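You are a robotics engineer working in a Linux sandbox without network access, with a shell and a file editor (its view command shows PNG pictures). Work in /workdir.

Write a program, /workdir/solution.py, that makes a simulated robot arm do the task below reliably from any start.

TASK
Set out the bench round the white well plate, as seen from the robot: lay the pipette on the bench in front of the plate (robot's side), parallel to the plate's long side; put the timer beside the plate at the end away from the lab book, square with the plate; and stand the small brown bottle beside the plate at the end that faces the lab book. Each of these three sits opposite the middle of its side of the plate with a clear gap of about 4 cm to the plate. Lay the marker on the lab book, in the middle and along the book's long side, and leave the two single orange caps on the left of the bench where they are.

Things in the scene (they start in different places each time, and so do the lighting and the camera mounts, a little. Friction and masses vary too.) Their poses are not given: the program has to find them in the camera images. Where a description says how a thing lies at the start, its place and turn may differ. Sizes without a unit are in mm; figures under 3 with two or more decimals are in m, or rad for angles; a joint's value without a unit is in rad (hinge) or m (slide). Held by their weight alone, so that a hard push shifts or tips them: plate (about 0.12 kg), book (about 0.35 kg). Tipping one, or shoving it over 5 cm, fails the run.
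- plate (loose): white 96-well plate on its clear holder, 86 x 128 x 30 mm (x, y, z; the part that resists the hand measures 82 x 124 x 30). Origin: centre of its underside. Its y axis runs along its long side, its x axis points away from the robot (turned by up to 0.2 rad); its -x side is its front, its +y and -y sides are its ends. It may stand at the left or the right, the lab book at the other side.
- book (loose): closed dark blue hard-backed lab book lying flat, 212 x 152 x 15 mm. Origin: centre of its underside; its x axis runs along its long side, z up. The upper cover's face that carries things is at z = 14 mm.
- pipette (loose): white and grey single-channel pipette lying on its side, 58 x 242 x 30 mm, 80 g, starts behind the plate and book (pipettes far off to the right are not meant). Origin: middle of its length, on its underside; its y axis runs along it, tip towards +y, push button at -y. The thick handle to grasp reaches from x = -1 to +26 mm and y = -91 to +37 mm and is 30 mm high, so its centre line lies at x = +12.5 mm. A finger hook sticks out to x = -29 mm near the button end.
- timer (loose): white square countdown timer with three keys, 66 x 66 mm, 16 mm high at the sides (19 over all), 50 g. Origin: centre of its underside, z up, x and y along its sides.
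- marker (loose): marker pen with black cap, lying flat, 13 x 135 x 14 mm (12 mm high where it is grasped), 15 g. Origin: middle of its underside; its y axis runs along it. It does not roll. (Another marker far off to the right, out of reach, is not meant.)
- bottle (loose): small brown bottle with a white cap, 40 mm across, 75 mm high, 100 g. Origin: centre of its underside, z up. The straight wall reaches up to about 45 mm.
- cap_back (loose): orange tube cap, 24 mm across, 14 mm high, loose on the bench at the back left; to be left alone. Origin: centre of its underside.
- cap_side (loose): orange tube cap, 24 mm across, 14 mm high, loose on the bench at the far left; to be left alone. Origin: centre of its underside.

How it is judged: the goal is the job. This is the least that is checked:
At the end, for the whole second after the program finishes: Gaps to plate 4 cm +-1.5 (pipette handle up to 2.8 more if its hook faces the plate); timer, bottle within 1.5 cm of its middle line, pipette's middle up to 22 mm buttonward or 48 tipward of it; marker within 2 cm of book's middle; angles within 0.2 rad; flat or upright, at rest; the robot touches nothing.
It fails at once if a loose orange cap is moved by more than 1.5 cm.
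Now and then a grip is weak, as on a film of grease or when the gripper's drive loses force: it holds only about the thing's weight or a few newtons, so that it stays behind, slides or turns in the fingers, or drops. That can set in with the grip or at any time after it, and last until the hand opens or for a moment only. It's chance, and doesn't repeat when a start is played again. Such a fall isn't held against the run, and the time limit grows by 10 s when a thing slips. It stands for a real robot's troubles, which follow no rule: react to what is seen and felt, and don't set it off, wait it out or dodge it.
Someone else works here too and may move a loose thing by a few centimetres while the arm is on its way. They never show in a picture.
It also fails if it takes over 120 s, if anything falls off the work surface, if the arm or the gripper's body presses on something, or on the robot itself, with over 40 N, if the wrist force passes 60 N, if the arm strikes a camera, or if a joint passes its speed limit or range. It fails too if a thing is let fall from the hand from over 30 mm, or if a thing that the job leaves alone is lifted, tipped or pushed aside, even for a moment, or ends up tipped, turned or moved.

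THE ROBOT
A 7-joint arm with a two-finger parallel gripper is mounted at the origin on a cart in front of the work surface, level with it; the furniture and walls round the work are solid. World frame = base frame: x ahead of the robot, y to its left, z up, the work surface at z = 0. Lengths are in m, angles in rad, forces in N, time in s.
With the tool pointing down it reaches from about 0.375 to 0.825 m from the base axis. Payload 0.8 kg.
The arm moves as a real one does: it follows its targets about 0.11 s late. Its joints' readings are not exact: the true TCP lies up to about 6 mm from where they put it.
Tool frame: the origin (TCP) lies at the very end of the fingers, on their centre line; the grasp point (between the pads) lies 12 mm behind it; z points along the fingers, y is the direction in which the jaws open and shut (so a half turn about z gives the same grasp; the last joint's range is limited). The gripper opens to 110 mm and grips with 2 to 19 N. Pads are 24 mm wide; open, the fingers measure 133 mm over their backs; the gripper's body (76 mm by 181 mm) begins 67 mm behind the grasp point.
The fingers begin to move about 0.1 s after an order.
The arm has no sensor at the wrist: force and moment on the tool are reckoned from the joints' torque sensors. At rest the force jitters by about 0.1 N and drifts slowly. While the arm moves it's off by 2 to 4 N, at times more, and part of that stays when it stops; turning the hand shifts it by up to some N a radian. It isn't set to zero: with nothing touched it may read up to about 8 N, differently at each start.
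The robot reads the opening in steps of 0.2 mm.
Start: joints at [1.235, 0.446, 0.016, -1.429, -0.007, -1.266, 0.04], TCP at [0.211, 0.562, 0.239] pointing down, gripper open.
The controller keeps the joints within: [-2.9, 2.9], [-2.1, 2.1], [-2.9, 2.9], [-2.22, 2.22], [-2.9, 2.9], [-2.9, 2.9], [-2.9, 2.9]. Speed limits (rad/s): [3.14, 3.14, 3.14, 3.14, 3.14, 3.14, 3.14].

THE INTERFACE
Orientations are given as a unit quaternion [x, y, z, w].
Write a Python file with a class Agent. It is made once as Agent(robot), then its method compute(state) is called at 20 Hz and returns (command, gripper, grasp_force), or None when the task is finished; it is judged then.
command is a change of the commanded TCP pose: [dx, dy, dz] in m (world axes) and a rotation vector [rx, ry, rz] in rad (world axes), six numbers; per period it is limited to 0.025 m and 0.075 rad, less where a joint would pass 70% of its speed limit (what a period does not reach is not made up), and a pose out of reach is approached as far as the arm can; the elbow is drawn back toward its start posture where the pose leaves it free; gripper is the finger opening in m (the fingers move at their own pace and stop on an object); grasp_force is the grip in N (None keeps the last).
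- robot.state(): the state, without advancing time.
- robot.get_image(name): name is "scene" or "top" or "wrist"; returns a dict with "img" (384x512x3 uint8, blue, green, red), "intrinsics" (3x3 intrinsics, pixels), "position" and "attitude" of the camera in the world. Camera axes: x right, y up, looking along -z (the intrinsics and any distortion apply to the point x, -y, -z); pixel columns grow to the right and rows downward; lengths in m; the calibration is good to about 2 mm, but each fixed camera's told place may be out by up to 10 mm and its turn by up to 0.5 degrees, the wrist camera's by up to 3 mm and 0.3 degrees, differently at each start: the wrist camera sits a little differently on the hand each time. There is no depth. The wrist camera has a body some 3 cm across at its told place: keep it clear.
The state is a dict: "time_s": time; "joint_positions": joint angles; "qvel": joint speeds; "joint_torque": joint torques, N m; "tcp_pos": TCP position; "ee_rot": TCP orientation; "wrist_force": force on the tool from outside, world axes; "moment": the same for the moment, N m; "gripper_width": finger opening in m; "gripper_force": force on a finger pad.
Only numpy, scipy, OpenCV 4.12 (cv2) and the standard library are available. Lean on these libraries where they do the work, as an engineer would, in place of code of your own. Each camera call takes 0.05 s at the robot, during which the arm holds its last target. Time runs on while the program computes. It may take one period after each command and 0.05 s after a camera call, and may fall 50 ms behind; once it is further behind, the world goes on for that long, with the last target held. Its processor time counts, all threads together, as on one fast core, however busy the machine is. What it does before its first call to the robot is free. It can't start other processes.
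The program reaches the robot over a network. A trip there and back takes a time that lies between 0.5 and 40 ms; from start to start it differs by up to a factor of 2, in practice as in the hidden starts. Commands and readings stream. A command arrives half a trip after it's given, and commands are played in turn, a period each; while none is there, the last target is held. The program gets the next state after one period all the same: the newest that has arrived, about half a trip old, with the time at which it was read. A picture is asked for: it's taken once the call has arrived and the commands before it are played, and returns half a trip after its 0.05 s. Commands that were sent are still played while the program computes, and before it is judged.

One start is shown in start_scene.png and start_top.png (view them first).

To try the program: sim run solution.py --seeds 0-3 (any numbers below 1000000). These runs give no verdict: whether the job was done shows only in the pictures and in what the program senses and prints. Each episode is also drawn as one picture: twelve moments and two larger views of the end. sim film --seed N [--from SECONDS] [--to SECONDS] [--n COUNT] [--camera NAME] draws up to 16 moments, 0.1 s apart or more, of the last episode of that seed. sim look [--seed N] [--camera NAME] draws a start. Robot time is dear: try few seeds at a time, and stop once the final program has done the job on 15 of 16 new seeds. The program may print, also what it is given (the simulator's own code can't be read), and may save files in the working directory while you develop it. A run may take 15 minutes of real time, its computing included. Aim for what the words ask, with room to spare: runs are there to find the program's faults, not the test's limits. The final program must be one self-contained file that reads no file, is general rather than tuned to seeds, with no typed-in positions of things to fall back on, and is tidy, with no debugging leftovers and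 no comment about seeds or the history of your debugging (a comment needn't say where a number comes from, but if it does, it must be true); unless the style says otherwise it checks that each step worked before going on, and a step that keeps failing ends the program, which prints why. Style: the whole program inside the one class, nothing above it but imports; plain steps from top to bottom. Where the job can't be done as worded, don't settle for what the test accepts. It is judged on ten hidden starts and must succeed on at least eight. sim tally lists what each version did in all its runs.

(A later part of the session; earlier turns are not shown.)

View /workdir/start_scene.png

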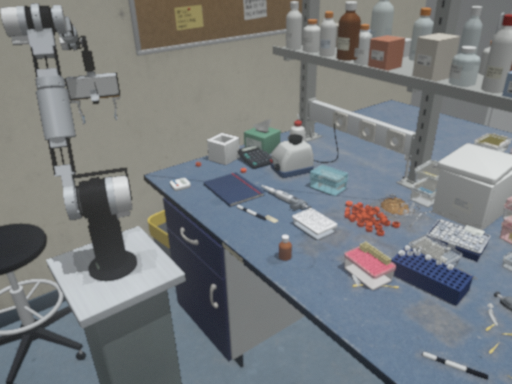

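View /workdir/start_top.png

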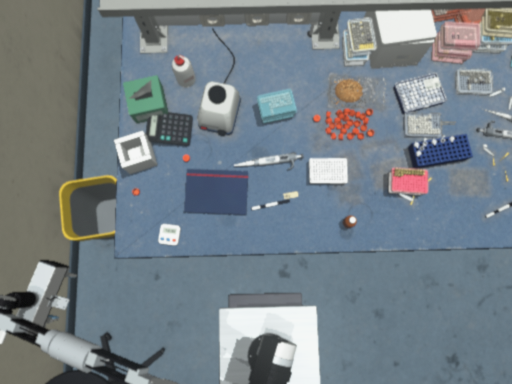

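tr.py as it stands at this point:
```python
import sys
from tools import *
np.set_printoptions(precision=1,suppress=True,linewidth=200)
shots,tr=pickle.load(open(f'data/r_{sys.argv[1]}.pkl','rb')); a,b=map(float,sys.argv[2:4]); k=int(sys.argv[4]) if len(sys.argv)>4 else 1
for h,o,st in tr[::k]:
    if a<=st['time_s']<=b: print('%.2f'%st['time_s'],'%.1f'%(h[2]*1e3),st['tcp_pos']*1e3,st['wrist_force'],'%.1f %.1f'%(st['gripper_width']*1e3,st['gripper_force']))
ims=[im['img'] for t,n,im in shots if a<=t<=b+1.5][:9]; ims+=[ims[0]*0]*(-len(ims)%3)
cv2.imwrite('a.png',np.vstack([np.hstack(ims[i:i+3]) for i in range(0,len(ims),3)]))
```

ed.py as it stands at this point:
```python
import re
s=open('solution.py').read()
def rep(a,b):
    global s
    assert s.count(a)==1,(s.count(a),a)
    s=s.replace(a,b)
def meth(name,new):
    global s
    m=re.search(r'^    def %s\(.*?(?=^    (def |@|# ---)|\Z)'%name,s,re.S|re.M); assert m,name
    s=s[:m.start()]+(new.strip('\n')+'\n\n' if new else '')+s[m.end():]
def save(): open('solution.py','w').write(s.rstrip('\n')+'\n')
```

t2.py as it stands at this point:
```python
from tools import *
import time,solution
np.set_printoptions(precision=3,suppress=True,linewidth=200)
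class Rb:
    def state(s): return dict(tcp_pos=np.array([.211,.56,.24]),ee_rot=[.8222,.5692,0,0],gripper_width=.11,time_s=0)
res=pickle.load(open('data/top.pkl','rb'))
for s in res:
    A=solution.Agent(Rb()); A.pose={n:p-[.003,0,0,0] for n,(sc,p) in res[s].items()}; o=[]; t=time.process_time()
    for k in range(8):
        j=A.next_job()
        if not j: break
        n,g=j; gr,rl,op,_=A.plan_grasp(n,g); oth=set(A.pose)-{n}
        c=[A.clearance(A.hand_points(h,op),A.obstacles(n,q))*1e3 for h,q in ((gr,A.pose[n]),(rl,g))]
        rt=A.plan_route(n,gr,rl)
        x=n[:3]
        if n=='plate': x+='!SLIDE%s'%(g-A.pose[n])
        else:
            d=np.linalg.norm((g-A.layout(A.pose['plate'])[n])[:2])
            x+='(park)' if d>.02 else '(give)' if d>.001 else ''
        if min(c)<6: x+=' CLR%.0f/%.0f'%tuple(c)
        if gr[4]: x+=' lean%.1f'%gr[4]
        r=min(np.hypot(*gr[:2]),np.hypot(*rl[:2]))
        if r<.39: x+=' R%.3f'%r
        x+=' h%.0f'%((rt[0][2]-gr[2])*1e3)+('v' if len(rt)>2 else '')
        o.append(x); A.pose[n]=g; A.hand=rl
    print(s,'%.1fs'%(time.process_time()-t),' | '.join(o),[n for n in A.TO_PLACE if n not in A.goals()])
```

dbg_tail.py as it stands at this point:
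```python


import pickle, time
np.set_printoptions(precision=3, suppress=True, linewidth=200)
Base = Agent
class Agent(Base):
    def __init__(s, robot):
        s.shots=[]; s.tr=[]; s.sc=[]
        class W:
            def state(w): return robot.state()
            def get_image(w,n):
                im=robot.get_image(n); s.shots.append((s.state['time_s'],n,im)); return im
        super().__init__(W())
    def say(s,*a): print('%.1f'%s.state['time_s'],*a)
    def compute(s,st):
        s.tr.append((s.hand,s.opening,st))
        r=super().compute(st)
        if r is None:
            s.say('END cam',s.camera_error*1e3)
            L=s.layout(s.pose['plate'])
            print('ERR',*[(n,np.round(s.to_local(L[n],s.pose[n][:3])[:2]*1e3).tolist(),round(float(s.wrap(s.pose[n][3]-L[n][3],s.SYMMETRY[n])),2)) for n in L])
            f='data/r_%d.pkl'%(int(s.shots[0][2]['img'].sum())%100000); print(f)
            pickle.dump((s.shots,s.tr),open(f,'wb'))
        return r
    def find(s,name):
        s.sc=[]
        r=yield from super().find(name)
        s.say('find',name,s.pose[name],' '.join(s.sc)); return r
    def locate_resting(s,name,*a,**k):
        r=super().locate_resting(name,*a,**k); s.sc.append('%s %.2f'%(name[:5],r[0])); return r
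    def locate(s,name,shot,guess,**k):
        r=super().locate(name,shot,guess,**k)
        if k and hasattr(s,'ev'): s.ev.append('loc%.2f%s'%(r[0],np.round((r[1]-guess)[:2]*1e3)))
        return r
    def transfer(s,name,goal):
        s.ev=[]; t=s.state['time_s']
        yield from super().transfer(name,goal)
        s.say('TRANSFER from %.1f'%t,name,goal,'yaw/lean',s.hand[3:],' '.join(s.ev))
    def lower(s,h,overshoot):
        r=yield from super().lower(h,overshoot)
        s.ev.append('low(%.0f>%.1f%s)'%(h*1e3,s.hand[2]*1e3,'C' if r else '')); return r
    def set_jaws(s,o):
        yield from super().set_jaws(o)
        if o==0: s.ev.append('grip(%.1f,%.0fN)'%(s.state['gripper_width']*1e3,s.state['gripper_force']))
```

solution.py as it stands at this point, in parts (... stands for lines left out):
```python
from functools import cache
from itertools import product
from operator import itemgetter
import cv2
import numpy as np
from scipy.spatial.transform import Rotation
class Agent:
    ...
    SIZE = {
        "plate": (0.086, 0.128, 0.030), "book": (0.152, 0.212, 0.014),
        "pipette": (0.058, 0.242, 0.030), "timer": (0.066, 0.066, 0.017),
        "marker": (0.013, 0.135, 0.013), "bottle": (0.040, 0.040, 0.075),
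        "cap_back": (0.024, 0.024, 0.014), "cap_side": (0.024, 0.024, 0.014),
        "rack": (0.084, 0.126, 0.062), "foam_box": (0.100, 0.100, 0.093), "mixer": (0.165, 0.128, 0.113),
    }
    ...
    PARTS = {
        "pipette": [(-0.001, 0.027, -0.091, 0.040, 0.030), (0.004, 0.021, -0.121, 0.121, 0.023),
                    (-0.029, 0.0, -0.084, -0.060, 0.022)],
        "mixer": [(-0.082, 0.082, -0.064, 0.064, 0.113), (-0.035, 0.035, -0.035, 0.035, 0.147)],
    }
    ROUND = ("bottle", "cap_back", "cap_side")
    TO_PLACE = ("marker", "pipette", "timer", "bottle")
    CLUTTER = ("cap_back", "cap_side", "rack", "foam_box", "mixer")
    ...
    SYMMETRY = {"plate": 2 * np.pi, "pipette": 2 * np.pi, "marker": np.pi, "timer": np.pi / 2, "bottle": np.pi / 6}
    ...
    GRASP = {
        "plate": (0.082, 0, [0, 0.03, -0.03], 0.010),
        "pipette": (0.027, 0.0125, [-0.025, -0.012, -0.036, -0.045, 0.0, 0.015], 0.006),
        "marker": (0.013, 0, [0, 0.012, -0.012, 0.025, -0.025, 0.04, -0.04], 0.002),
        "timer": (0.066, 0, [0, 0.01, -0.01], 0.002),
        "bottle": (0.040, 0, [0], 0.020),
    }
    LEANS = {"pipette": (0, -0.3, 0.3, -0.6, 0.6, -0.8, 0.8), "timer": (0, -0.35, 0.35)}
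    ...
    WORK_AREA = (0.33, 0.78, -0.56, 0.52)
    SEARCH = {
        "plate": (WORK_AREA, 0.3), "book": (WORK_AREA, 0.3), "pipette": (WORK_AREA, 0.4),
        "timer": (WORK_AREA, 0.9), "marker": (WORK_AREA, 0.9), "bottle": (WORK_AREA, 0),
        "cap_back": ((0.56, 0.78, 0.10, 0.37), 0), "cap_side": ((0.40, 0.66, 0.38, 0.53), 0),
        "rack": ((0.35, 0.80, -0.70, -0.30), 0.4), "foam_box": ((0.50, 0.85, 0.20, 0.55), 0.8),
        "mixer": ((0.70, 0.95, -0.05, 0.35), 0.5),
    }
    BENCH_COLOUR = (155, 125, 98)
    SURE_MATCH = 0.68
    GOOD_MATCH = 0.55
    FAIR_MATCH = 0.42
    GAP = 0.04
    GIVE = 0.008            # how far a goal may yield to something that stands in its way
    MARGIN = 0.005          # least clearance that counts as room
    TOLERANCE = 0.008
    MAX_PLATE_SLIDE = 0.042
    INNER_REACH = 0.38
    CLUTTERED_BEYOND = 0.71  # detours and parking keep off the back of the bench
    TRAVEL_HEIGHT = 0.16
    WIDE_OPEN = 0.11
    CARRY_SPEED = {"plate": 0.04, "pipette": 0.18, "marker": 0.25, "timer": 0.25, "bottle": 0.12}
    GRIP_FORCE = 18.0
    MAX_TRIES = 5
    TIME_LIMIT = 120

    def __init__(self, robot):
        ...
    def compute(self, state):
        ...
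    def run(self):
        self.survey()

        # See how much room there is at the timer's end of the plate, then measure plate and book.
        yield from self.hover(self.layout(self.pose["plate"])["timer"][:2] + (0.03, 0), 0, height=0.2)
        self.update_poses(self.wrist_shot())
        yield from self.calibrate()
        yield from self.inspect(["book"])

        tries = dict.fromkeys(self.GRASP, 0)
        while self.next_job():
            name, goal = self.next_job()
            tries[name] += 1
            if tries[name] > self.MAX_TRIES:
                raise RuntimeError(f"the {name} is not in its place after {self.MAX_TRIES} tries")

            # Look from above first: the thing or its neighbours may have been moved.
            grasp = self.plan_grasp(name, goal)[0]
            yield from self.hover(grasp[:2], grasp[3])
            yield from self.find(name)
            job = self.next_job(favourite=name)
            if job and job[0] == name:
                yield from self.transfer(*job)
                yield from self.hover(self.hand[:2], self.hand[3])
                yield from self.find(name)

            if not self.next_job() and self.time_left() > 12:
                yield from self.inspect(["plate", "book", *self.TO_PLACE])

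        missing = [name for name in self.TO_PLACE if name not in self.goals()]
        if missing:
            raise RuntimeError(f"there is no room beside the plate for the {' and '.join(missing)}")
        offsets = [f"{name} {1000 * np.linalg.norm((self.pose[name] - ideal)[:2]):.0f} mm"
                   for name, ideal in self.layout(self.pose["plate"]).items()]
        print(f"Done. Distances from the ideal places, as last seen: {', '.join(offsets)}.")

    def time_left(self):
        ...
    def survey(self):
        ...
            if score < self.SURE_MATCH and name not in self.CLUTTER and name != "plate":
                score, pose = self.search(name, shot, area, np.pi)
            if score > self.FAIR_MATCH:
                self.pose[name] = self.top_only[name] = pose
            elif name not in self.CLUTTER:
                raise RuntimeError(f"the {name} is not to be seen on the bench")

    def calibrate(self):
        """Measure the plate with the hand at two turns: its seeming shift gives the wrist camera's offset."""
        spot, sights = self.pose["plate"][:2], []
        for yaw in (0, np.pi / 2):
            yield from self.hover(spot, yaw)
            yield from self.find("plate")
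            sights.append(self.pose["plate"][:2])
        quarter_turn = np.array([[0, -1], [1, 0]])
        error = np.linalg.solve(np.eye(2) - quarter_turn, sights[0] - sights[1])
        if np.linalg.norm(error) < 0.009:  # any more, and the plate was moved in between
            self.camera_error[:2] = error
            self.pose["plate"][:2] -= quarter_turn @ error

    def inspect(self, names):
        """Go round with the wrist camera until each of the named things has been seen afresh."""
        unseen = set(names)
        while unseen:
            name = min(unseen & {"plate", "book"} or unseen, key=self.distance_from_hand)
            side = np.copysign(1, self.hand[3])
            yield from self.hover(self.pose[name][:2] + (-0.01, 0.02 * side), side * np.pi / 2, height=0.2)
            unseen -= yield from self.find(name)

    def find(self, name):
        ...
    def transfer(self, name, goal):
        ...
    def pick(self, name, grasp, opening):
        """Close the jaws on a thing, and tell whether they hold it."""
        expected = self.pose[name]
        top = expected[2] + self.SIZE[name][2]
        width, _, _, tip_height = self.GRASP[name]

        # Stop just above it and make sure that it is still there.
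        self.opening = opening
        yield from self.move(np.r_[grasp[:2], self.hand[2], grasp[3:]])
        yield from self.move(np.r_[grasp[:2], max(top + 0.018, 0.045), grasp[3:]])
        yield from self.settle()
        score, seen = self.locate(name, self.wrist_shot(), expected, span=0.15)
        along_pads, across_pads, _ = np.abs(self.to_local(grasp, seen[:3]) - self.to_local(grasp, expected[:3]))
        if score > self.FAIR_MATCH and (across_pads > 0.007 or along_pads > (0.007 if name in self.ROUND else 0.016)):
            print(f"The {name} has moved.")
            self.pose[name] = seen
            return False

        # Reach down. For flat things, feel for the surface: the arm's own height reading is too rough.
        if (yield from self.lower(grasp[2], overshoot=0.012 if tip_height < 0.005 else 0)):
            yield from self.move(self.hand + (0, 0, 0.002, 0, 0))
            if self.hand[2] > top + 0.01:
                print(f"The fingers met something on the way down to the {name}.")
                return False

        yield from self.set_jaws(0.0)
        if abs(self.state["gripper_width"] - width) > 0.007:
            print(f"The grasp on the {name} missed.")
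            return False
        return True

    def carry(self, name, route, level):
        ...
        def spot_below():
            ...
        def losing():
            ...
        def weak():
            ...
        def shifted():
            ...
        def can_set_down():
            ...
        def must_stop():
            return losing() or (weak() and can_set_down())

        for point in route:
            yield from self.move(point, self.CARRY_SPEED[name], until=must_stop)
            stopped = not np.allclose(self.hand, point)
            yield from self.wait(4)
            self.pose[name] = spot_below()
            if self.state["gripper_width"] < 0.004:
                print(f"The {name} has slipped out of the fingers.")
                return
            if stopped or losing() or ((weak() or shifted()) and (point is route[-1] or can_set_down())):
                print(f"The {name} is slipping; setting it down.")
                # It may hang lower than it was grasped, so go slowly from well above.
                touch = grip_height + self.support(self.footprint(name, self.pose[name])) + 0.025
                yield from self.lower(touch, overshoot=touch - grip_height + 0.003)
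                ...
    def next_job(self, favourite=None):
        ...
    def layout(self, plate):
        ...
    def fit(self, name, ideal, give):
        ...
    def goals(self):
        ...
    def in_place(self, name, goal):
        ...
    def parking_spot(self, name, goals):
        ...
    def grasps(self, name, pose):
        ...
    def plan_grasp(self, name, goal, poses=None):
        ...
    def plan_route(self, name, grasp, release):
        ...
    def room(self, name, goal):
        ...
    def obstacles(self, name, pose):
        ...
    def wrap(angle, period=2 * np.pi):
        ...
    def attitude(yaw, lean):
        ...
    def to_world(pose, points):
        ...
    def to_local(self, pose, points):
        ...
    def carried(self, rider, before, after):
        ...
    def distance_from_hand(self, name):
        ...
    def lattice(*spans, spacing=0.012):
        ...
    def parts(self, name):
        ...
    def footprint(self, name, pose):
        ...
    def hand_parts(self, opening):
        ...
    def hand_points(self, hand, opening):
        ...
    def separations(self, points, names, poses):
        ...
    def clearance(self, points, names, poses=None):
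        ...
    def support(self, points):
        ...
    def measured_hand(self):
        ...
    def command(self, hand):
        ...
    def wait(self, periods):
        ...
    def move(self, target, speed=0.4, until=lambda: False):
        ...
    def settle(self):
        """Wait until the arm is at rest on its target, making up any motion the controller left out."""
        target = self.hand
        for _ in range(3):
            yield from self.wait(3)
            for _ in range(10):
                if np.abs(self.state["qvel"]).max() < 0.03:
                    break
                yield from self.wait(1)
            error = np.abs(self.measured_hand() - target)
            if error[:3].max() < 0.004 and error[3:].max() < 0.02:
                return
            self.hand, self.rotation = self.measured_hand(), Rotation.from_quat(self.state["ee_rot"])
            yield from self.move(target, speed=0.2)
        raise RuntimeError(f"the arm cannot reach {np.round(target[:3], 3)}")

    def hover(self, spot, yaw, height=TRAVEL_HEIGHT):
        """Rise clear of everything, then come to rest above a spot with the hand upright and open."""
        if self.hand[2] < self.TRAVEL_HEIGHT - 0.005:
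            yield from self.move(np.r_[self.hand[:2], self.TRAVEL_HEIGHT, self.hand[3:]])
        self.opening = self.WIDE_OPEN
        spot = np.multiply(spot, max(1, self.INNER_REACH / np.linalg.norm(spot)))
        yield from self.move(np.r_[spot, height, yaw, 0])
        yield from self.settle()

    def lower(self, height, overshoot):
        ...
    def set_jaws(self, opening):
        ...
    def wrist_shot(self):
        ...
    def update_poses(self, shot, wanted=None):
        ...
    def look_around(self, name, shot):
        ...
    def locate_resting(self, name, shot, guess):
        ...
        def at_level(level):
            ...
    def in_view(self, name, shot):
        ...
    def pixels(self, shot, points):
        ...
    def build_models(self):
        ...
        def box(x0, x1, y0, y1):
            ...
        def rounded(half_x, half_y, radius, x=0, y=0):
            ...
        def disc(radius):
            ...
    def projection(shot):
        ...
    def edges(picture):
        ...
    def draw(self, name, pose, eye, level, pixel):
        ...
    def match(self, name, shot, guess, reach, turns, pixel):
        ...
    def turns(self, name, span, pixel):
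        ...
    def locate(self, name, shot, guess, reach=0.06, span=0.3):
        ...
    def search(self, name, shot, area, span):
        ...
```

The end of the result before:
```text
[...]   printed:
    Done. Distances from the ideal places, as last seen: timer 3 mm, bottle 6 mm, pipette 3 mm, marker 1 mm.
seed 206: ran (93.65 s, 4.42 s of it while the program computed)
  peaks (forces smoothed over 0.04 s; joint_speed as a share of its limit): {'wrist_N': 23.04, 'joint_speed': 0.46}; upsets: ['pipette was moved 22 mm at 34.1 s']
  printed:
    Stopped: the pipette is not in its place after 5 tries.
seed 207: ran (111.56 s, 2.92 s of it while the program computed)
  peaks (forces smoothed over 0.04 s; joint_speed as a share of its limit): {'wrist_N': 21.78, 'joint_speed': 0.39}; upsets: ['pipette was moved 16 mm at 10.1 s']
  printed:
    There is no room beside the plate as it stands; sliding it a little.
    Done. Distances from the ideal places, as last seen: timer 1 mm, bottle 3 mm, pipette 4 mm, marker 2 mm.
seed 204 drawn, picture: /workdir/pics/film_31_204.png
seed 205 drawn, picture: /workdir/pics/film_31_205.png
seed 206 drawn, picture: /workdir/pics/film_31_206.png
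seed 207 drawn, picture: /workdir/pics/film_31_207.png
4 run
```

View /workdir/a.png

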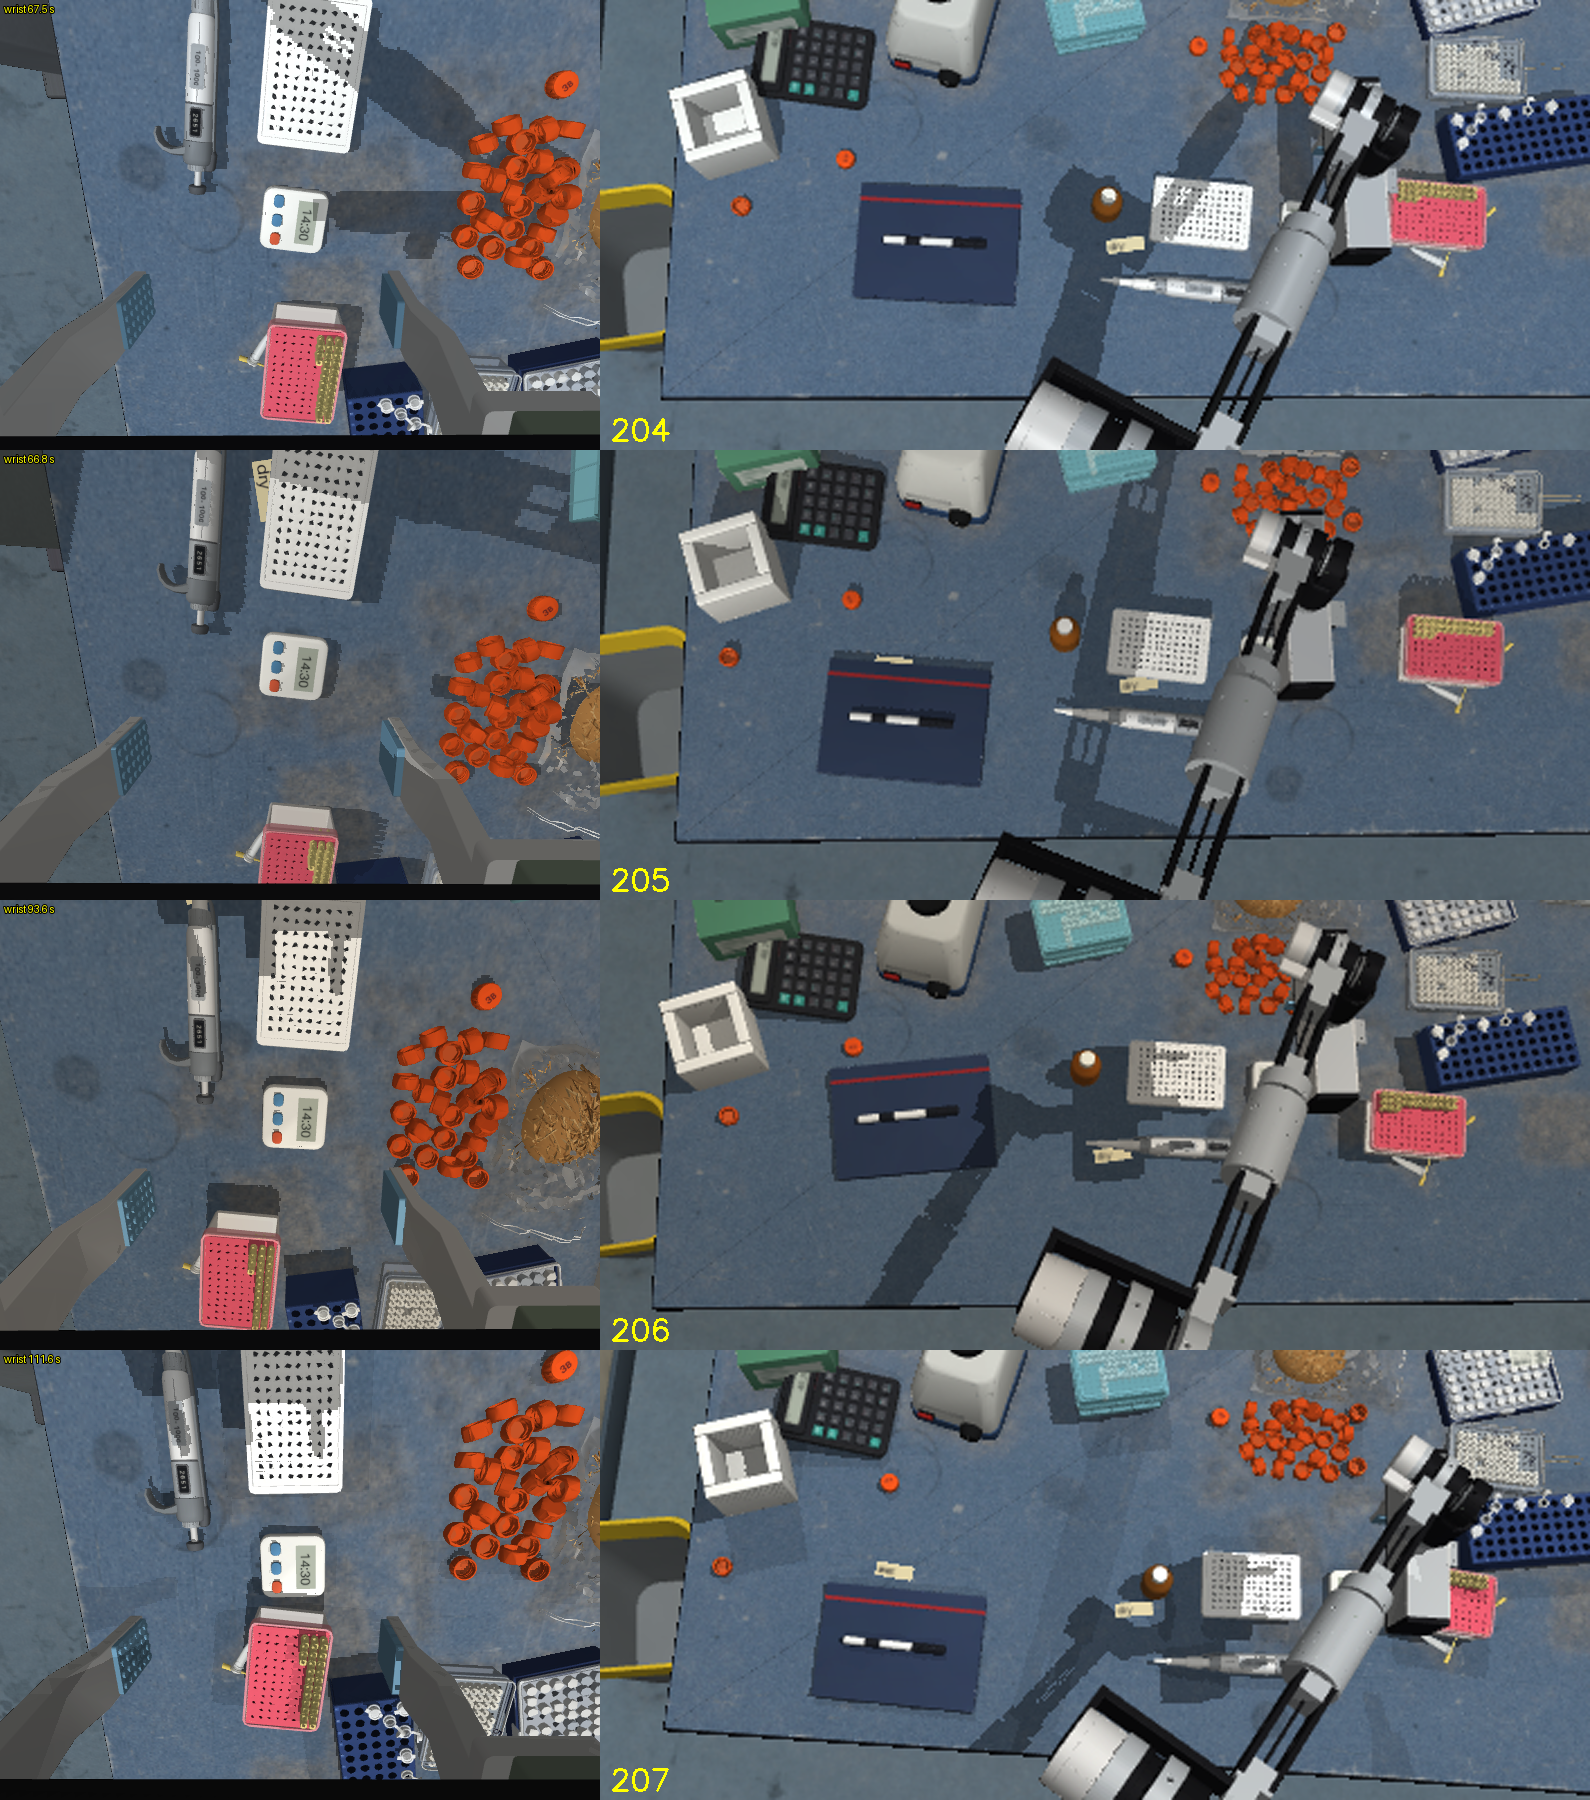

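```bash
cd /workdir; cat solution.py dbg_tail.py > dbg.py; sim run dbg.py --seeds 206-207 | cut -c1-170
```

```text
seed 206: ran (93.95 s, 4.62 s of it while the program computed)
  peaks (forces smoothed over 0.04 s; joint_speed as a share of its limit): {'wrist_N': 23.05, 'joint_speed': 0.46}; upsets: ['pipette was moved 22 mm at 34.3 s']
  printed:
    6.8 find plate [ 0.623 -0.176  0.    -0.083] plate 0.72
    9.2 find plate [ 0.621 -0.173  0.    -0.083] plate 0.73 marke 0.88
    11.4 find book [0.568 0.176 0.    0.088] book 0.86 cap_b 0.88
    13.1 find marker [ 0.433 -0.11   0.    -0.378] plate 0.68 marke 0.81
    21.0 TRANSFER from 13.1 marker [0.568 0.176 0.014 0.088] yaw/lean [1.658 0.   ] loc0.77[0. 0.] low(2>-3.1C) grip(11.7,18N) loc0.63[-1.  0.] loc0.62[0. 0.] loc0.62[0. 
    22.1 find marker [0.57  0.177 0.014 0.088] marke 0.81 cap_b 0.86
    24.5 find timer [ 0.536 -0.313  0.     0.485] timer 0.85
    31.8 TRANSFER from 24.5 timer [ 0.607 -0.311  0.    -0.06 ] yaw/lean [-0.06  0.  ] loc0.78[1. 0.] low(2>-4.2C) grip(65.9,18N) loc0.72[1. 2.] loc0.73[0. 0.] loc0.75[0.
    32.9 find timer [ 0.609 -0.311  0.    -0.06 ] plate 0.73 timer 0.85
    35.4 find pipette [0.692 0.004 0.    0.094] pipet 0.73
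    44.1 TRANSFER from 35.4 pipette [ 0.512 -0.173  0.    -0.06 ] yaw/lean [-1.631  0.   ] loc0.68[0. 0.] low(6>6.0) grip(26.9,18N) loc0.49[0. 0.] loc0.49[0. 0.] loc0.44[
    45.2 find pipette [ 0.513 -0.173  0.    -0.06 ] pipet 0.61 timer 0.82
    48.0 find bottle [0.44  0.372 0.    0.   ] bottl 0.71 cap_s 0.82
    60.8 TRANSFER from 48.0 bottle [ 0.628 -0.056  0.    -0.06 ] yaw/lean [0. 0.] loc0.68[1. 0.] low(20>20.0) grip(39.5,18N) loc0.62[1. 0.] loc0.59[1. 0.] loc0.59[1. 0.] 
    61.9 find bottle [ 0.631 -0.056  0.     0.   ] plate 0.75 bottl 0.74
    64.4 find pipette [ 0.512 -0.176  0.    -0.06 ] plate 0.72 pipet 0.59
    65.7 find plate [ 0.62  -0.175  0.    -0.083] plate 0.76 bottl 0.81
    67.7 find book [0.568 0.176 0.    0.088] book 0.85 marke 0.82 cap_b 0.89
    69.5 find pipette [ 0.512 -0.176  0.    -0.06 ] plate 0.73 pipet 0.59 bottl 0.76
    70.9 find timer [ 0.608 -0.311  0.    -0.06 ] timer 0.83
    72.1 find pipette [ 0.512 -0.176  0.    -0.06 ] plate 0.72 pipet 0.58
    73.3 find plate [ 0.62  -0.175  0.    -0.083] plate 0.76 bottl 0.82
    74.9 find book [0.568 0.176 0.    0.088] book 0.84 marke 0.82 cap_b 0.88
    76.7 find pipette [ 0.512 -0.176  0.    -0.06 ] plate 0.73 pipet 0.59 bottl 0.76
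    78.1 find timer [ 0.608 -0.311  0.    -0.06 ] timer 0.83
    79.3 find pipette [ 0.512 -0.176  0.    -0.06 ] plate 0.72 pipet 0.58
    80.5 find plate [ 0.62  -0.175  0.    -0.083] plate 0.76 bottl 0.82
    82.1 find book [0.568 0.176 0.    0.088] book 0.84 marke 0.82 cap_b 0.89
    83.8 find pipette [ 0.512 -0.176  0.    -0.06 ] plate 0.73 pipet 0.59 bottl 0.76
    85.2 find timer [ 0.608 -0.311  0.    -0.06 ] timer 0.83
    86.5 find pipette [ 0.512 -0.176  0.    -0.06 ] plate 0.72 pipet 0.58
    87.7 find plate [ 0.62  -0.175  0.    -0.083] plate 0.76 bottl 0.82
    89.2 find book [0.568 0.176 0.    0.088] book 0.84 marke 0.82 cap_b 0.89
    91.0 find pipette [ 0.512 -0.176  0.    -0.06 ] plate 0.73 pipet 0.59 bottl 0.76
    92.5 find timer [ 0.608 -0.311  0.    -0.06 ] timer 0.83
    Stopped: the pipette is not in its place after 5 tries.
    92.5 END cam [ 2.5 -0.5  0. ]
    ERR ('timer', [2.0, 2.0], 0.02) ('bottle', [1.0, -5.0], 0.08) ('pipette', [4.0, -8.0], 0.02) ('marker', [1.0, 1.0], 0.0)
    data/r_75369.pkl
seed 207: ran (110.1 s, 3.31 s of it while the program computed)
  peaks (forces smoothed over 0.04 s; joint_speed as a share of its limit): {'wrist_N': 21.79, 'joint_speed': 0.39}; upsets: ['pipette was moved 16 mm at 10.2 s']
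  printed:
    7.0 find plate [ 0.538 -0.275  0.     0.017] plate 0.80
    9.5 find plate [ 0.533 -0.272  0.     0.017] plate 0.80
    12.0 find book [ 0.484  0.215  0.    -0.062] book 0.89 marke 0.86 cap_b 0.89
    14.3 find plate [ 0.533 -0.277  0.     0.017] plate 0.82
    There is no room beside the plate as it stands; sliding it a little.
    19.4 TRANSFER from 14.3 plate [ 0.554 -0.241  0.     0.017] yaw/lean [1.587 0.   ] loc0.67[0. 1.] low(10>10.0) grip(82.5,18N) loc0.59[ 1. -1.] loc0.58[0. 0.] low(10>1
    20.4 find plate [ 0.554 -0.241  0.     0.017] plate 0.78 timer 0.87
    21.7 find timer [ 0.401 -0.131  0.    -0.53 ] plate 0.74 timer 0.93
    30.2 TRANSFER from 21.7 timer [ 0.552 -0.376  0.     0.017] yaw/lean [1.587 0.   ] loc0.86[0. 0.] low(2>-2.7C) grip(65.9,18N) loc0.80[-1.  0.] loc0.79[0. 0.] loc0.79[
    31.3 find timer [ 0.554 -0.378  0.     0.017] timer 0.85
    33.0 find pipette [0.676 0.033 0.    0.012] pipet 0.70
    41.8 TRANSFER from 33.0 pipette [ 0.441 -0.24   0.     0.017] yaw/lean [1.587 0.   ] loc0.62[0. 0.] low(6>6.0) grip(26.9,18N) loc0.49[-1. -4.] loc0.42[0. 0.] loc0.41[
    42.8 find pipette [ 0.44  -0.241  0.     0.017] plate 0.77 pipet 0.73
    45.6 find marker [ 0.358  0.343  0.    -0.185] marke 0.82 cap_s 0.85
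    53.2 TRANSFER from 45.6 marker [ 0.484  0.215  0.014 -0.062] yaw/lean [1.508 0.   ] loc0.78[1. 0.] low(2>-3.5C) grip(11.7,18N) loc0.64[-2.  0.] loc0.62[ 0. -1.] loc0.
    54.2 find marker [ 0.474  0.218  0.014 -0.062] marke 0.84 cap_b 0.86
    54.8 find marker [ 0.474  0.218  0.014 -0.062] marke 0.86 cap_b 0.85
    The marker is slipping; setting it down.
    59.1 TRANSFER from 54.8 marker [ 0.484  0.215  0.014 -0.062] yaw/lean [1.508 0.   ] loc0.78[1. 0.] low(16>10.2C) grip(11.7,18N) loc0.62[-1. -1.] low(37>10.2C)
    60.1 find marker [ 0.475  0.218  0.014 -0.062] marke 0.83 cap_b 0.86
    60.6 find marker [ 0.475  0.218  0.014 -0.062] marke 0.83 cap_b 0.86
    66.3 TRANSFER from 60.6 marker [ 0.484  0.215  0.014 -0.062] yaw/lean [1.508 0.   ] loc0.78[0. 0.] low(16>10.2C) grip(11.7,18N) loc0.62[-1.  0.] loc0.62[0. 0.] loc0.6
    67.3 find marker [ 0.477  0.216  0.014 -0.062] marke 0.85 cap_b 0.86
    70.3 find bottle [ 0.421 -0.48   0.     0.   ] timer 0.60 bottl 0.78
    82.9 TRANSFER from 70.3 bottle [ 0.55  -0.118  0.     0.017] yaw/lean [0. 0.] loc0.78[0. 1.] low(20>20.0) grip(39.3,18N) loc0.70[1. 1.] loc0.61[1. 0.] loc0.66[0. 0.] 
    83.9 find bottle [ 0.551 -0.117  0.     0.   ] plate 0.82 bottl 0.76
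    86.4 find plate [ 0.553 -0.24   0.     0.017] plate 0.80 bottl 0.85
    88.7 find book [ 0.466  0.214  0.    -0.048] book 0.88 marke 0.84 cap_b 0.88
    91.2 find pipette [ 0.439 -0.241  0.     0.017] plate 0.77 pipet 0.70 bottl 0.81
    92.9 find timer [ 0.553 -0.378  0.     0.017] timer 0.87
    95.5 find marker [ 0.477  0.216  0.014 -0.062] marke 0.83 cap_b 0.86
    101.4 TRANSFER from 95.5 marker [ 0.466  0.214  0.014 -0.048] yaw/lean [1.522 0.   ] loc0.78[0. 0.] low(16>10.2C) grip(11.7,18N) loc0.63[-2. -1.] loc0.62[0. 0.] loc0.
    102.4 find marker [ 0.456  0.215  0.014 -0.048] marke 0.85 cap_b 0.86
    103.4 find book [ 0.456  0.213  0.    -0.048] book 0.89 marke 0.85 cap_b 0.88
    105.8 find plate [ 0.553 -0.241  0.     0.017] plate 0.81 bottl 0.86
    106.9 find pipette [ 0.439 -0.241  0.     0.017] plate 0.76 pipet 0.70 bottl 0.81
    108.7 find timer [ 0.553 -0.378  0.     0.017] timer 0.87
    Done. Distances from the ideal places, as last seen: timer 1 mm, bottle 3 mm, pipette 4 mm, marker 2 mm.
    108.7 END cam [4. 1. 0.]
    ERR ('timer', [0.0, 1.0], 0.0) ('bottle', [1.0, -3.0], -0.02) ('pipette', [-3.0, 2.0], 0.0) ('marker', [-1.0, 2.0], 0.0)
    data/r_14183.pkl
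seed 206 drawn, picture: /workdir/pics/film_33_206.png
seed 207 drawn, picture: /workdir/pics/film_33_207.png
2 run
```

```bash
cd /workdir; python3 tr.py 14183 96.5 102.2 2; cat > t4.py <<'E'
exec(open('t2.py').read().split('for s in res')[0])
for f,t0,things in (('75369',61,dict(plate=[.62,-.175,0,-.07],bottle=[.631,-.056,0,0],timer=[.608,-.311,0,-.06],pipette=[.512,-.175,0,-.06])),('14183',83,dict(plate=[.553,-.24,0,.017],bottle=[.551,-.117,0,0],timer=[.553,-.378,0,.017],pipette=[.439,-.241,0,.017]))):
    shots,tr=pickle.load(open(f'data/r_{f}.pkl','rb')); A=solution.Agent(Rb()); M=[];b=[]
    for t,n,im in shots:
        if n!='wrist' or im['position'][2]<.29 or not t0<t<t0+11: continue
        yaw=min(tr,key=lambda r:abs(r[2]['time_s']-t))[0][3]; c,s=np.cos(yaw),np.sin(yaw)
        for i,(k,p) in enumerate(things.items()):
            sc,q=A.locate(k,im,np.array(p,float),reach=.02,span=.1)
            if sc>.58:
                r=np.zeros((2,11)); r[:,2*i:2*i+2]=np.eye(2); r[:,8:10]=[[c,-s],[s,c]]; r[:,10]=(q[:2]-im['position'][:2])/(im['position'][2]-.025)
                M.append(r); b.append(q[:2])
                if k=='plate': print(round(t,1),round(yaw,2),q)
    M=np.vstack(M);b=np.hstack(b); x=np.linalg.lstsq(M,b)[0]; print(x[8:]*1e3,np.std(M@x-b)*1e3)
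E
python3 t4.py
```

View /workdir/a.png

```text
96.57 46.4 [478.9 216.7  57.1] [ 1.8 -1.   0.1] 31.0 0.0
96.67 45.0 [478.3 216.4  48.9] [-1.   0.1  1. ] 31.0 0.0
96.77 45.0 [477.8 216.2  46.2] [-0.3 -1.1  0.2] 31.0 0.0
96.93 39.0 [478.2 216.3  45.9] [-0.9 -1.6  1.1] 31.0 0.0
97.03 33.0 [478.1 216.3  41.6] [-0.5 -0.7  1.3] 31.0 0.0
97.13 27.0 [477.4 216.   35. ] [ 0.2 -2.  -1. ] 31.0 0.0
97.23 23.4 [477.1 215.8  28.7] [ 0.5 -1.6 -0.5] 31.0 0.0
97.33 21.4 [476.9 215.7  24.5] [ 1.2 -1.2  0.5] 31.0 0.0
97.43 19.4 [477.1 215.8  22.3] [ 1.6 -1.6  0.9] 31.0 0.0
97.53 17.4 [477.3 215.9  20.5] [ 1.3 -2.1 -0. ] 31.0 0.0
97.63 15.4 [477.3 215.9  18.5] [ 0.9 -1.4  0.2] 31.0 0.0
97.73 13.4 [477.2 215.8  16.5] [-1.  -0.6  0.2] 31.0 0.0
97.83 11.4 [477.2 215.8  14.5] [-1.3 -0.1  1. ] 31.0 0.0
97.93 9.4 [477.2 215.8  12.5] [-1.6  0.7  0.9] 31.0 0.0
98.03 7.4 [477.2 215.8  10.4] [-1.6  0.7  1.5] 31.0 0.0
98.13 10.2 [477.2 215.8  10.1] [-5.3  0.6 18.9] 31.0 8.4
98.23 11.7 [477.2 215.8  10.2] [-2.1  1.4 15. ] 31.0 6.4
98.33 12.2 [477.1 215.8  10.3] [1.6 1.9 6.6] 31.0 2.4
98.43 12.2 [476.  215.6  10.2] [-0.3  1.5  7.4] 29.4 2.9
98.53 12.2 [475.6 215.   10.3] [ 0.8 -0.2  3.6] 17.9 1.5
98.63 12.2 [475.3 214.7  10.3] [ 0.4 -1.4  0.9] 11.7 18.0
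98.80 12.9 [475.1 214.8  10.9] [-0.  -0.8  0.5] 11.7 18.0
98.90 16.4 [474.9 214.7  11.9] [-0.2 -1.  -0.9] 11.7 18.0
99.00 22.0 [474.9 214.7  15.2] [-0.8  0.9 -1. ] 11.7 18.0
99.10 25.5 [476.  215.2  21. ] [-2.1  1.7 -1.3] 11.7 18.0
99.20 26.2 [477.  215.7  25.6] [-1.9 -0.4 -1.9] 11.7 18.0
99.30 26.2 [477.2 215.8  27.1] [-2.1 -1.7 -0.1] 11.7 18.0
99.47 26.2 [477.1 215.8  27.2] [-2.5 -1.9 -0.8] 11.7 18.0
99.58 26.2 [477.  215.9  27.3] [-2.8 -2.5 -1.2] 11.7 18.0
99.67 26.2 [477.1 216.9  28.5] [-0.7 -0.4 -1.1] 11.7 18.0
99.78 26.2 [471.9 215.8  28.3] [-0.6 -0.9 -1. ] 11.7 18.0
99.88 26.2 [467.8 214.6  27.7] [-0.4 -2.2  0.6] 11.7 18.0
99.97 26.2 [466.9 214.3  27.4] [-0.9 -1.4 -0.1] 11.7 18.0
100.14 21.1 [467.  214.2  27.2] [-1.1 -1.7  0.3] 11.7 18.0
100.24 18.6 [467.5 214.5  25.4] [ 0.  -1.2  0.4] 11.7 18.0
100.34 16.6 [466.9 214.2  21.7] [-1.4 -0.1  0.4] 11.7 18.0
100.44 14.6 [466.6 214.   18.7] [ 0.4 -2.   1. ] 11.7 18.0
100.54 12.6 [466.4 213.9  16.2] [ 1.7 -0.8  0.6] 11.7 18.0
100.64 10.6 [466.3 213.9  13.9] [ 0.7 -2.8  0.6] 11.7 18.0
100.74 8.6 [466.3 213.9  11.7] [ 1.5 -2.4  1.7] 11.7 18.0
100.84 6.6 [466.2 213.8  10.3] [-4.1 -1.5 17.7] 11.7 21.2
100.94 10.3 [466.2 213.8  10.3] [-4.7 -1.7 16. ] 11.7 21.0
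101.04 10.3 [466.8 213.8  10.4] [ 3.6 -1.3  6.6] 13.3 2.4
101.14 10.3 [467.1 213.   10.4] [1.6 0.3 5.2] 24.8 2.4
101.24 10.3 [467.1 212.8  10.4] [1.8 0.4 5. ] 30.2 2.3
101.34 10.3 [466.5 212.8  10.4] [ 1.6 -0.4  5.3] 30.8 2.1
101.44 12.1 [466.1 212.9  10.4] [ 1.1 -0.7  5.2] 31.0 1.8
101.54 21.4 [463.8 212.7  10.7] [ 0.7 -1.6 -1.5] 31.0 0.0
101.64 38.0 [461.2 212.5  16.9] [-0.4 -1.5 -1.8] 31.0 0.0
101.74 62.0 [461.  212.5  32.6] [-1.4 -0.6 -0.7] 31.0 0.0
101.84 93.5 [461.3 212.9  55.6] [-0.4 -1.2 -2.8] 31.0 0.0
101.94 121.2 [461.7 213.2  85.1] [-0.5 -1.4 -1.5] 31.0 0.0
102.04 141.5 [462.8 213.8 114.3] [ 0.8 -2.  -1.5] 31.0 0.0
102.14 154.5 [463.2 214.  136.4] [ 0.3 -0.7 -1.2] 31.0 0.0
61.9 0.0 [ 0.623 -0.174  0.    -0.07 ]
64.4 1.51 [ 0.618 -0.173  0.    -0.07 ]
65.7 1.57 [ 0.62  -0.173  0.    -0.07 ]
69.5 1.57 [ 0.618 -0.174  0.    -0.07 ]
70.9 1.57 [ 0.62  -0.174  0.    -0.07 ]
[ 1.58   0.345 -4.229] 0.367190589979331
83.9 0.0 [ 0.557 -0.237  0.     0.017]
86.4 1.57 [ 0.552 -0.236  0.     0.017]
91.2 1.57 [ 0.55  -0.238  0.     0.017]
[ 1.956  1.532 -4.882] 0.5279701631948494
```

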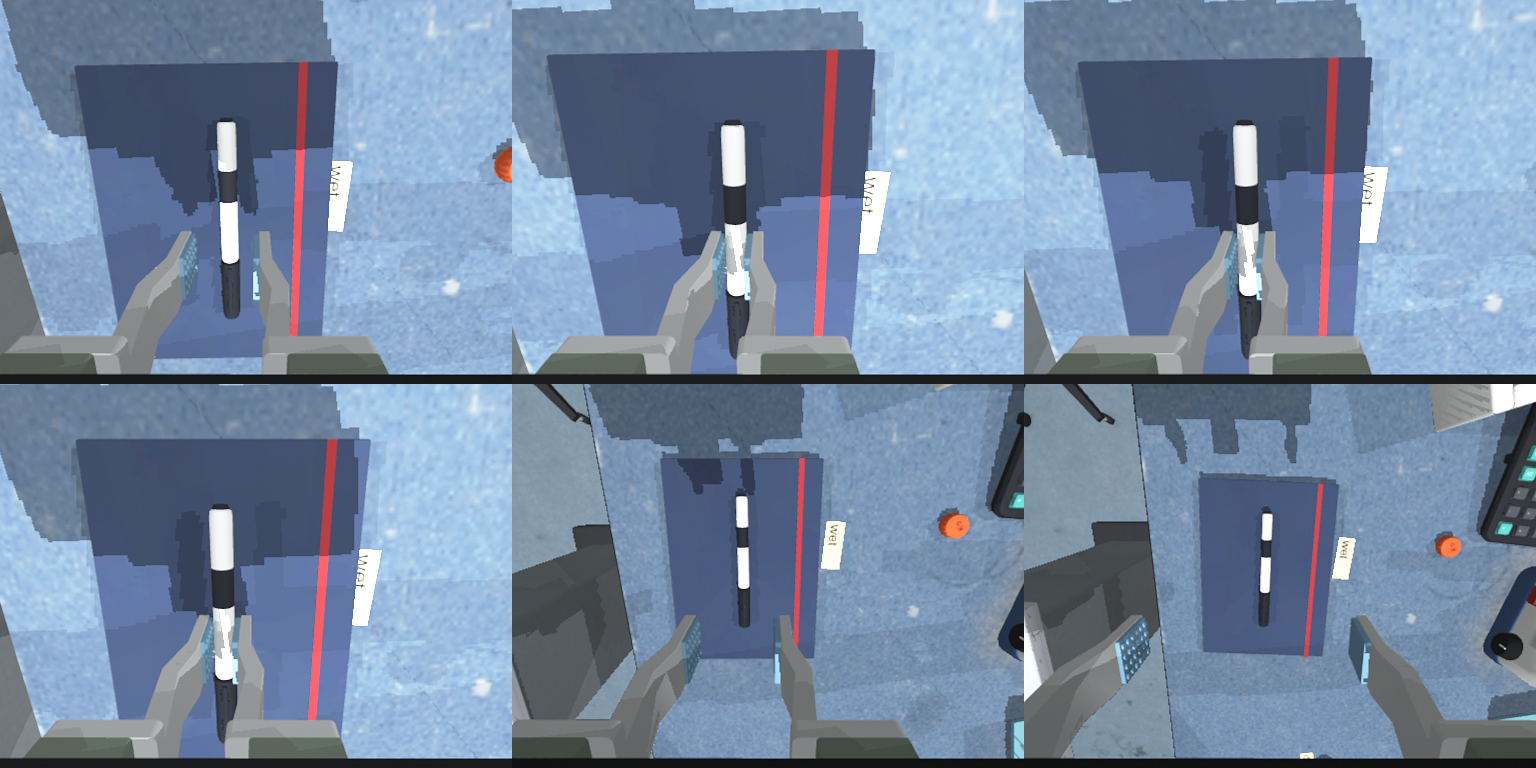

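```bash
cd /workdir; python3 - <<'E'
from ed import *
meth('lower','''
    def lower(self, height, overshoot, ease=0.001):
        """Go down, slowly near the given height. On a touch, ease off again and return where it was felt."""
        floor, forces = height - overshoot, [self.state["wrist_force"][2]] * 3
        at_floor = 0
        while at_floor < 4:
            before = self.state
            step = np.clip(0.3 * (self.hand[2] - height - 0.004), 0.001, 0.003)
            yield self.command(np.r_[self.hand[:2], max(self.hand[2] - step, floor), self.hand[3:]])
            at_floor += self.hand[2] <= floor
            forces.append(self.state["wrist_force"][2])
            push = forces[-1] - np.median(forces[-11:-3])
            sunk = before["tcp_pos"][2] - self.state["tcp_pos"][2]
            stalled = len(forces) > 8 and sunk < 0.01 * (self.state["time_s"] - before["time_s"])
            if push > 10 or (push > 3.5 and stalled):
                break
        else:
            return None

        # Fingers that still press would drag the book along as they open or close.
        touch = self.state["tcp_pos"][2]
        for period in range(16):
            yield self.command(np.r_[self.hand[:2], touch + ease + 0.0001 * period, self.hand[3:]])
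            if period > 2 and self.state["tcp_pos"][2] > touch + 0.6 * ease:
                break
        return touch
''')
rep('''        if (yield from self.lower(grasp[2], overshoot=0.012 if tip_height < 0.005 else 0)):
            yield from self.move(self.hand + (0, 0, 0.002, 0, 0))
            if self.hand[2] > top + 0.01:
                print(f"The fingers met something on the way down to the {name}.")
                return False
''','''        flat = tip_height < 0.005
        touch = yield from self.lower(grasp[2], overshoot=0.012 if flat else 0, ease=0.0025)
        if touch is not None:
            if touch > top + 0.008:
                print(f"The fingers met something on the way down to the {name}.")
                return False
            height_error = touch - (grasp[2] - tip_height)
            if flat and abs(height_error) < 0.007:
                self.camera_error[2] = height_error
''')
meth('calibrate','''
    def calibrate(self):
        """See the plate from straight above at two turns of the hand: its seeming shift is the camera's offset."""
        middle, sights = self.pose["plate"][:2], []
        for yaw in (0, np.pi / 2):
            yield from self.hover(middle - 0.07 * np.array([np.cos(yaw), np.sin(yaw)]), yaw, self.VIEW_HEIGHT)
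            yield from self.find("plate")
            sights.append(self.pose["plate"][:2])
        quarter_turn = np.array([[0, -1], [1, 0]])
        error = np.linalg.solve(np.eye(2) - quarter_turn, sights[0] - sights[1])
        if np.linalg.norm(error) < 0.009:  # any more, and the plate was moved in between
            self.camera_error[:2] = error
            self.pose["plate"][:2] -= quarter_turn @ error
''')
import ed
ed.s=ed.s.replace("height=0.2)","self.VIEW_HEIGHT)")
rep("    WIDE_OPEN =","    VIEW_HEIGHT = 0.20\n    WIDE_OPEN =")
rep("        tries = dict.fromkeys(self.GRASP, 0)\n","        tries, inspected = dict.fromkeys(self.GRASP, 0), False\n")
rep('''                yield from self.find(name)

            if not self.next_job() and self.time_left() > 12:
                yield from self.inspect(["plate", "book", *self.TO_PLACE])
''','''                yield from self.find(name)
                inspected = False

            if not inspected and not self.next_job() and self.time_left() > 12:
                yield from self.inspect(["plate", "book", *self.TO_PLACE])
                inspected = True
''')
rep('''                if np.abs(self.state["qvel"]).max() < 0.03:''','''                if np.abs(self.state["qvel"]).max() < 0.03 and abs(self.state["gripper_width"] - self.opening) < 0.01:''')
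rep('''        if self.hand[2] < self.TRAVEL_HEIGHT - 0.005:
''','''        if self.hand[2] < 0.03:
            yield from self.move(self.hand + (0, 0, 0.03, 0, 0), speed=0.08)
        if self.hand[2] < self.TRAVEL_HEIGHT - 0.005:
''')
rep("overshoot=touch - grip_height + 0.003)","overshoot=touch - grip_height + 0.008)")
ed.s=ed.s.replace("touch = grip_height +","careful = grip_height +").replace("self.lower(touch, overshoot=touch -","self.lower(careful, overshoot=careful -")
save()
E
sed -i "s/'C' if r else ''/'C%.1f'%(r*1e3) if r is not None else ''/; s/def lower(s,h,overshoot):/def lower(s,h,overshoot,**k):/; s/super().lower(h,overshoot)/super().lower(h,overshoot,**k)/" dbg_tail.py; cat solution.py dbg_tail.py > dbg.py; sim run dbg.py --seeds 206-207 | sed 's/loc[0-9.]*\[[^]]*\] //g'
```

```text
seed 206: ran (81.23 s, 2.85 s of it while the program computed)
  peaks (forces smoothed over 0.04 s; joint_speed as a share of its limit): {'wrist_N': 22.27, 'joint_speed': 0.58}; upsets: ['pipette was moved 22 mm at 36.7 s']
  printed:
    6.6 find plate [ 0.621 -0.177  0.    -0.083] plate 0.72 timer 0.86
    9.1 find plate [ 0.621 -0.174  0.    -0.083] plate 0.69 timer 0.84
    11.5 find book [0.567 0.178 0.    0.088] book 0.85 cap_b 0.87
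    13.1 find marker [ 0.433 -0.109  0.    -0.378] plate 0.69 marke 0.80
    21.6 TRANSFER from 13.1 marker [0.567 0.178 0.014 0.088] yaw/lean [1.658 0.   ] low(2>0.1C-3.1) grip(11.7,18N) low(14>14.9C12.9)
    23.8 find marker [0.566 0.177 0.014 0.088] marke 0.84 cap_b 0.89
    25.8 find timer [ 0.535 -0.314  0.     0.485] plate 0.82 timer 0.84
    33.8 TRANSFER from 25.8 timer [ 0.607 -0.315  0.    -0.083] yaw/lean [1.487 0.   ] low(2>-0.8C-4.2) grip(65.9,18N) low(-1>-2.1C-4.5)
    35.6 find timer [ 0.606 -0.314  0.    -0.083] timer 0.86
    37.1 find pipette [0.69  0.001 0.    0.094] pipet 0.71
    The pipette is slipping; setting it down.
    41.8 TRANSFER from 37.1 pipette [ 0.51  -0.169  0.    -0.083] yaw/lean [1.665 0.   ] low(6>6.0) grip(26.9,18N) low(31>-2.0)
    43.9 find pipette [0.689 0.001 0.    0.107] pipet 0.72
    44.4 find pipette [0.689 0.001 0.    0.107] pipet 0.71
    52.8 TRANSFER from 44.4 pipette [ 0.51  -0.169  0.    -0.083] yaw/lean [1.487 0.   ] low(6>6.0) grip(26.9,18N) low(6>9.9C7.8)
    54.9 find pipette [ 0.508 -0.169  0.    -0.083] plate 0.87 pipet 0.60
    57.3 find bottle [0.44  0.372 0.    0.   ] bottl 0.79 cap_s 0.83
    70.2 TRANSFER from 57.3 bottle [ 0.628 -0.053  0.    -0.083] yaw/lean [0. 0.] low(20>20.0) grip(39.5,18N) low(20>22.5C20.2)
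    72.2 find bottle [ 0.629 -0.051  0.     0.   ] plate 0.87 bottl 0.77
    74.7 find plate [ 0.619 -0.175  0.    -0.083] plate 0.88 bottl 0.86
    76.7 find book [0.568 0.174 0.    0.088] book 0.90 marke 0.86 cap_b 0.91
    78.4 find pipette [ 0.508 -0.17   0.    -0.083] pipet 0.61 bottl 0.81
    79.8 find timer [ 0.606 -0.314  0.    -0.083] timer 0.85
    Done. Distances from the ideal places, as last seen: timer 2 mm, bottle 3 mm, pipette 4 mm, marker 4 mm.
    79.8 END cam [ 1.5   -1.5   -4.169]
    ERR ('timer', [-1.0, -2.0], 0.0) ('bottle', [-2.0, -2.0], 0.08) ('pipette', [-2.0, -4.0], 0.0) ('marker', [-2.0, 3.0], 0.0)
    data/r_75369.pkl
seed 207: ran (88.7 s, 3.08 s of it while the program computed)
  peaks (forces smoothed over 0.04 s; joint_speed as a share of its limit): {'wrist_N': 20.52, 'joint_speed': 0.39}; upsets: ['pipette was moved 16 mm at 10.5 s']
  printed:
    7.0 find plate [ 0.537 -0.275  0.     0.017] plate 0.80 bottl 0.79
    9.5 find plate [ 0.534 -0.274  0.     0.017] plate 0.74
    12.1 find book [ 0.484  0.216  0.    -0.062] book 0.88 marke 0.87 cap_b 0.88
    14.4 find plate [ 0.533 -0.275  0.     0.017] plate 0.82
    There is no room beside the plate as it stands; sliding it a little.
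    19.7 TRANSFER from 14.4 plate [ 0.554 -0.239  0.     0.017] yaw/lean [1.587 0.   ] low(10>10.0) grip(82.5,18N) low(10>10.0)
    21.4 find plate [ 0.554 -0.239  0.     0.017] plate 0.79 timer 0.86
    22.6 find timer [ 0.402 -0.129  0.    -0.53 ] plate 0.71 timer 0.93
    31.8 TRANSFER from 22.6 timer [ 0.553 -0.374  0.     0.017] yaw/lean [1.587 0.   ] low(2>0.5C-2.7) grip(65.9,18N) low(0>0.8C-1.2)
    33.6 find timer [ 0.553 -0.376  0.     0.017] timer 0.87
    35.3 find pipette [0.676 0.034 0.    0.012] pipet 0.71
    44.6 TRANSFER from 35.3 pipette [ 0.442 -0.238  0.     0.017] yaw/lean [1.587 0.   ] low(6>6.0) grip(26.9,18N) low(6>10.0C7.9)
    46.7 find pipette [ 0.44  -0.239  0.     0.017] plate 0.87 pipet 0.73
    49.6 find marker [ 0.358  0.344  0.    -0.185] marke 0.84 cap_s 0.86
    57.8 TRANSFER from 49.6 marker [ 0.484  0.216  0.014 -0.062] yaw/lean [1.508 0.   ] low(2>-0.2C-3.5) grip(11.7,18N) low(14>15.2C13.3)
    60.0 find marker [ 0.483  0.217  0.014 -0.062] marke 0.86 cap_b 0.89
    62.9 find bottle [ 0.423 -0.479  0.     0.   ] timer 0.64 bottl 0.84
    76.2 TRANSFER from 62.9 bottle [ 0.551 -0.116  0.     0.017] yaw/lean [0. 0.] low(20>20.0) grip(39.3,18N) low(20>22.8C20.3)
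    78.2 find bottle [ 0.55  -0.114  0.     0.   ] plate 0.92 bottl 0.78
    80.7 find plate [ 0.553 -0.239  0.     0.017] plate 0.92 bottl 0.87
    83.0 find book [ 0.484  0.213  0.    -0.062] book 0.91 marke 0.87 cap_b 0.89
    85.5 find pipette [ 0.44  -0.24   0.     0.017] plate 0.83 pipet 0.72 bottl 0.85
    87.2 find timer [ 0.553 -0.376  0.     0.017] timer 0.89
    Done. Distances from the ideal places, as last seen: timer 3 mm, bottle 2 mm, pipette 4 mm, marker 5 mm.
    87.2 END cam [ 2.     1.    -3.539]
    ERR ('timer', [-2.0, 2.0], 0.0) ('bottle', [-2.0, 1.0], -0.02) ('pipette', [-4.0, 2.0], 0.0) ('marker', [-1.0, 5.0], 0.0)
    data/r_14183.pkl
seed 206 drawn, picture: /workdir/pics/film_35_206.png
seed 207 drawn, picture: /workdir/pics/film_35_207.png
2 run
```

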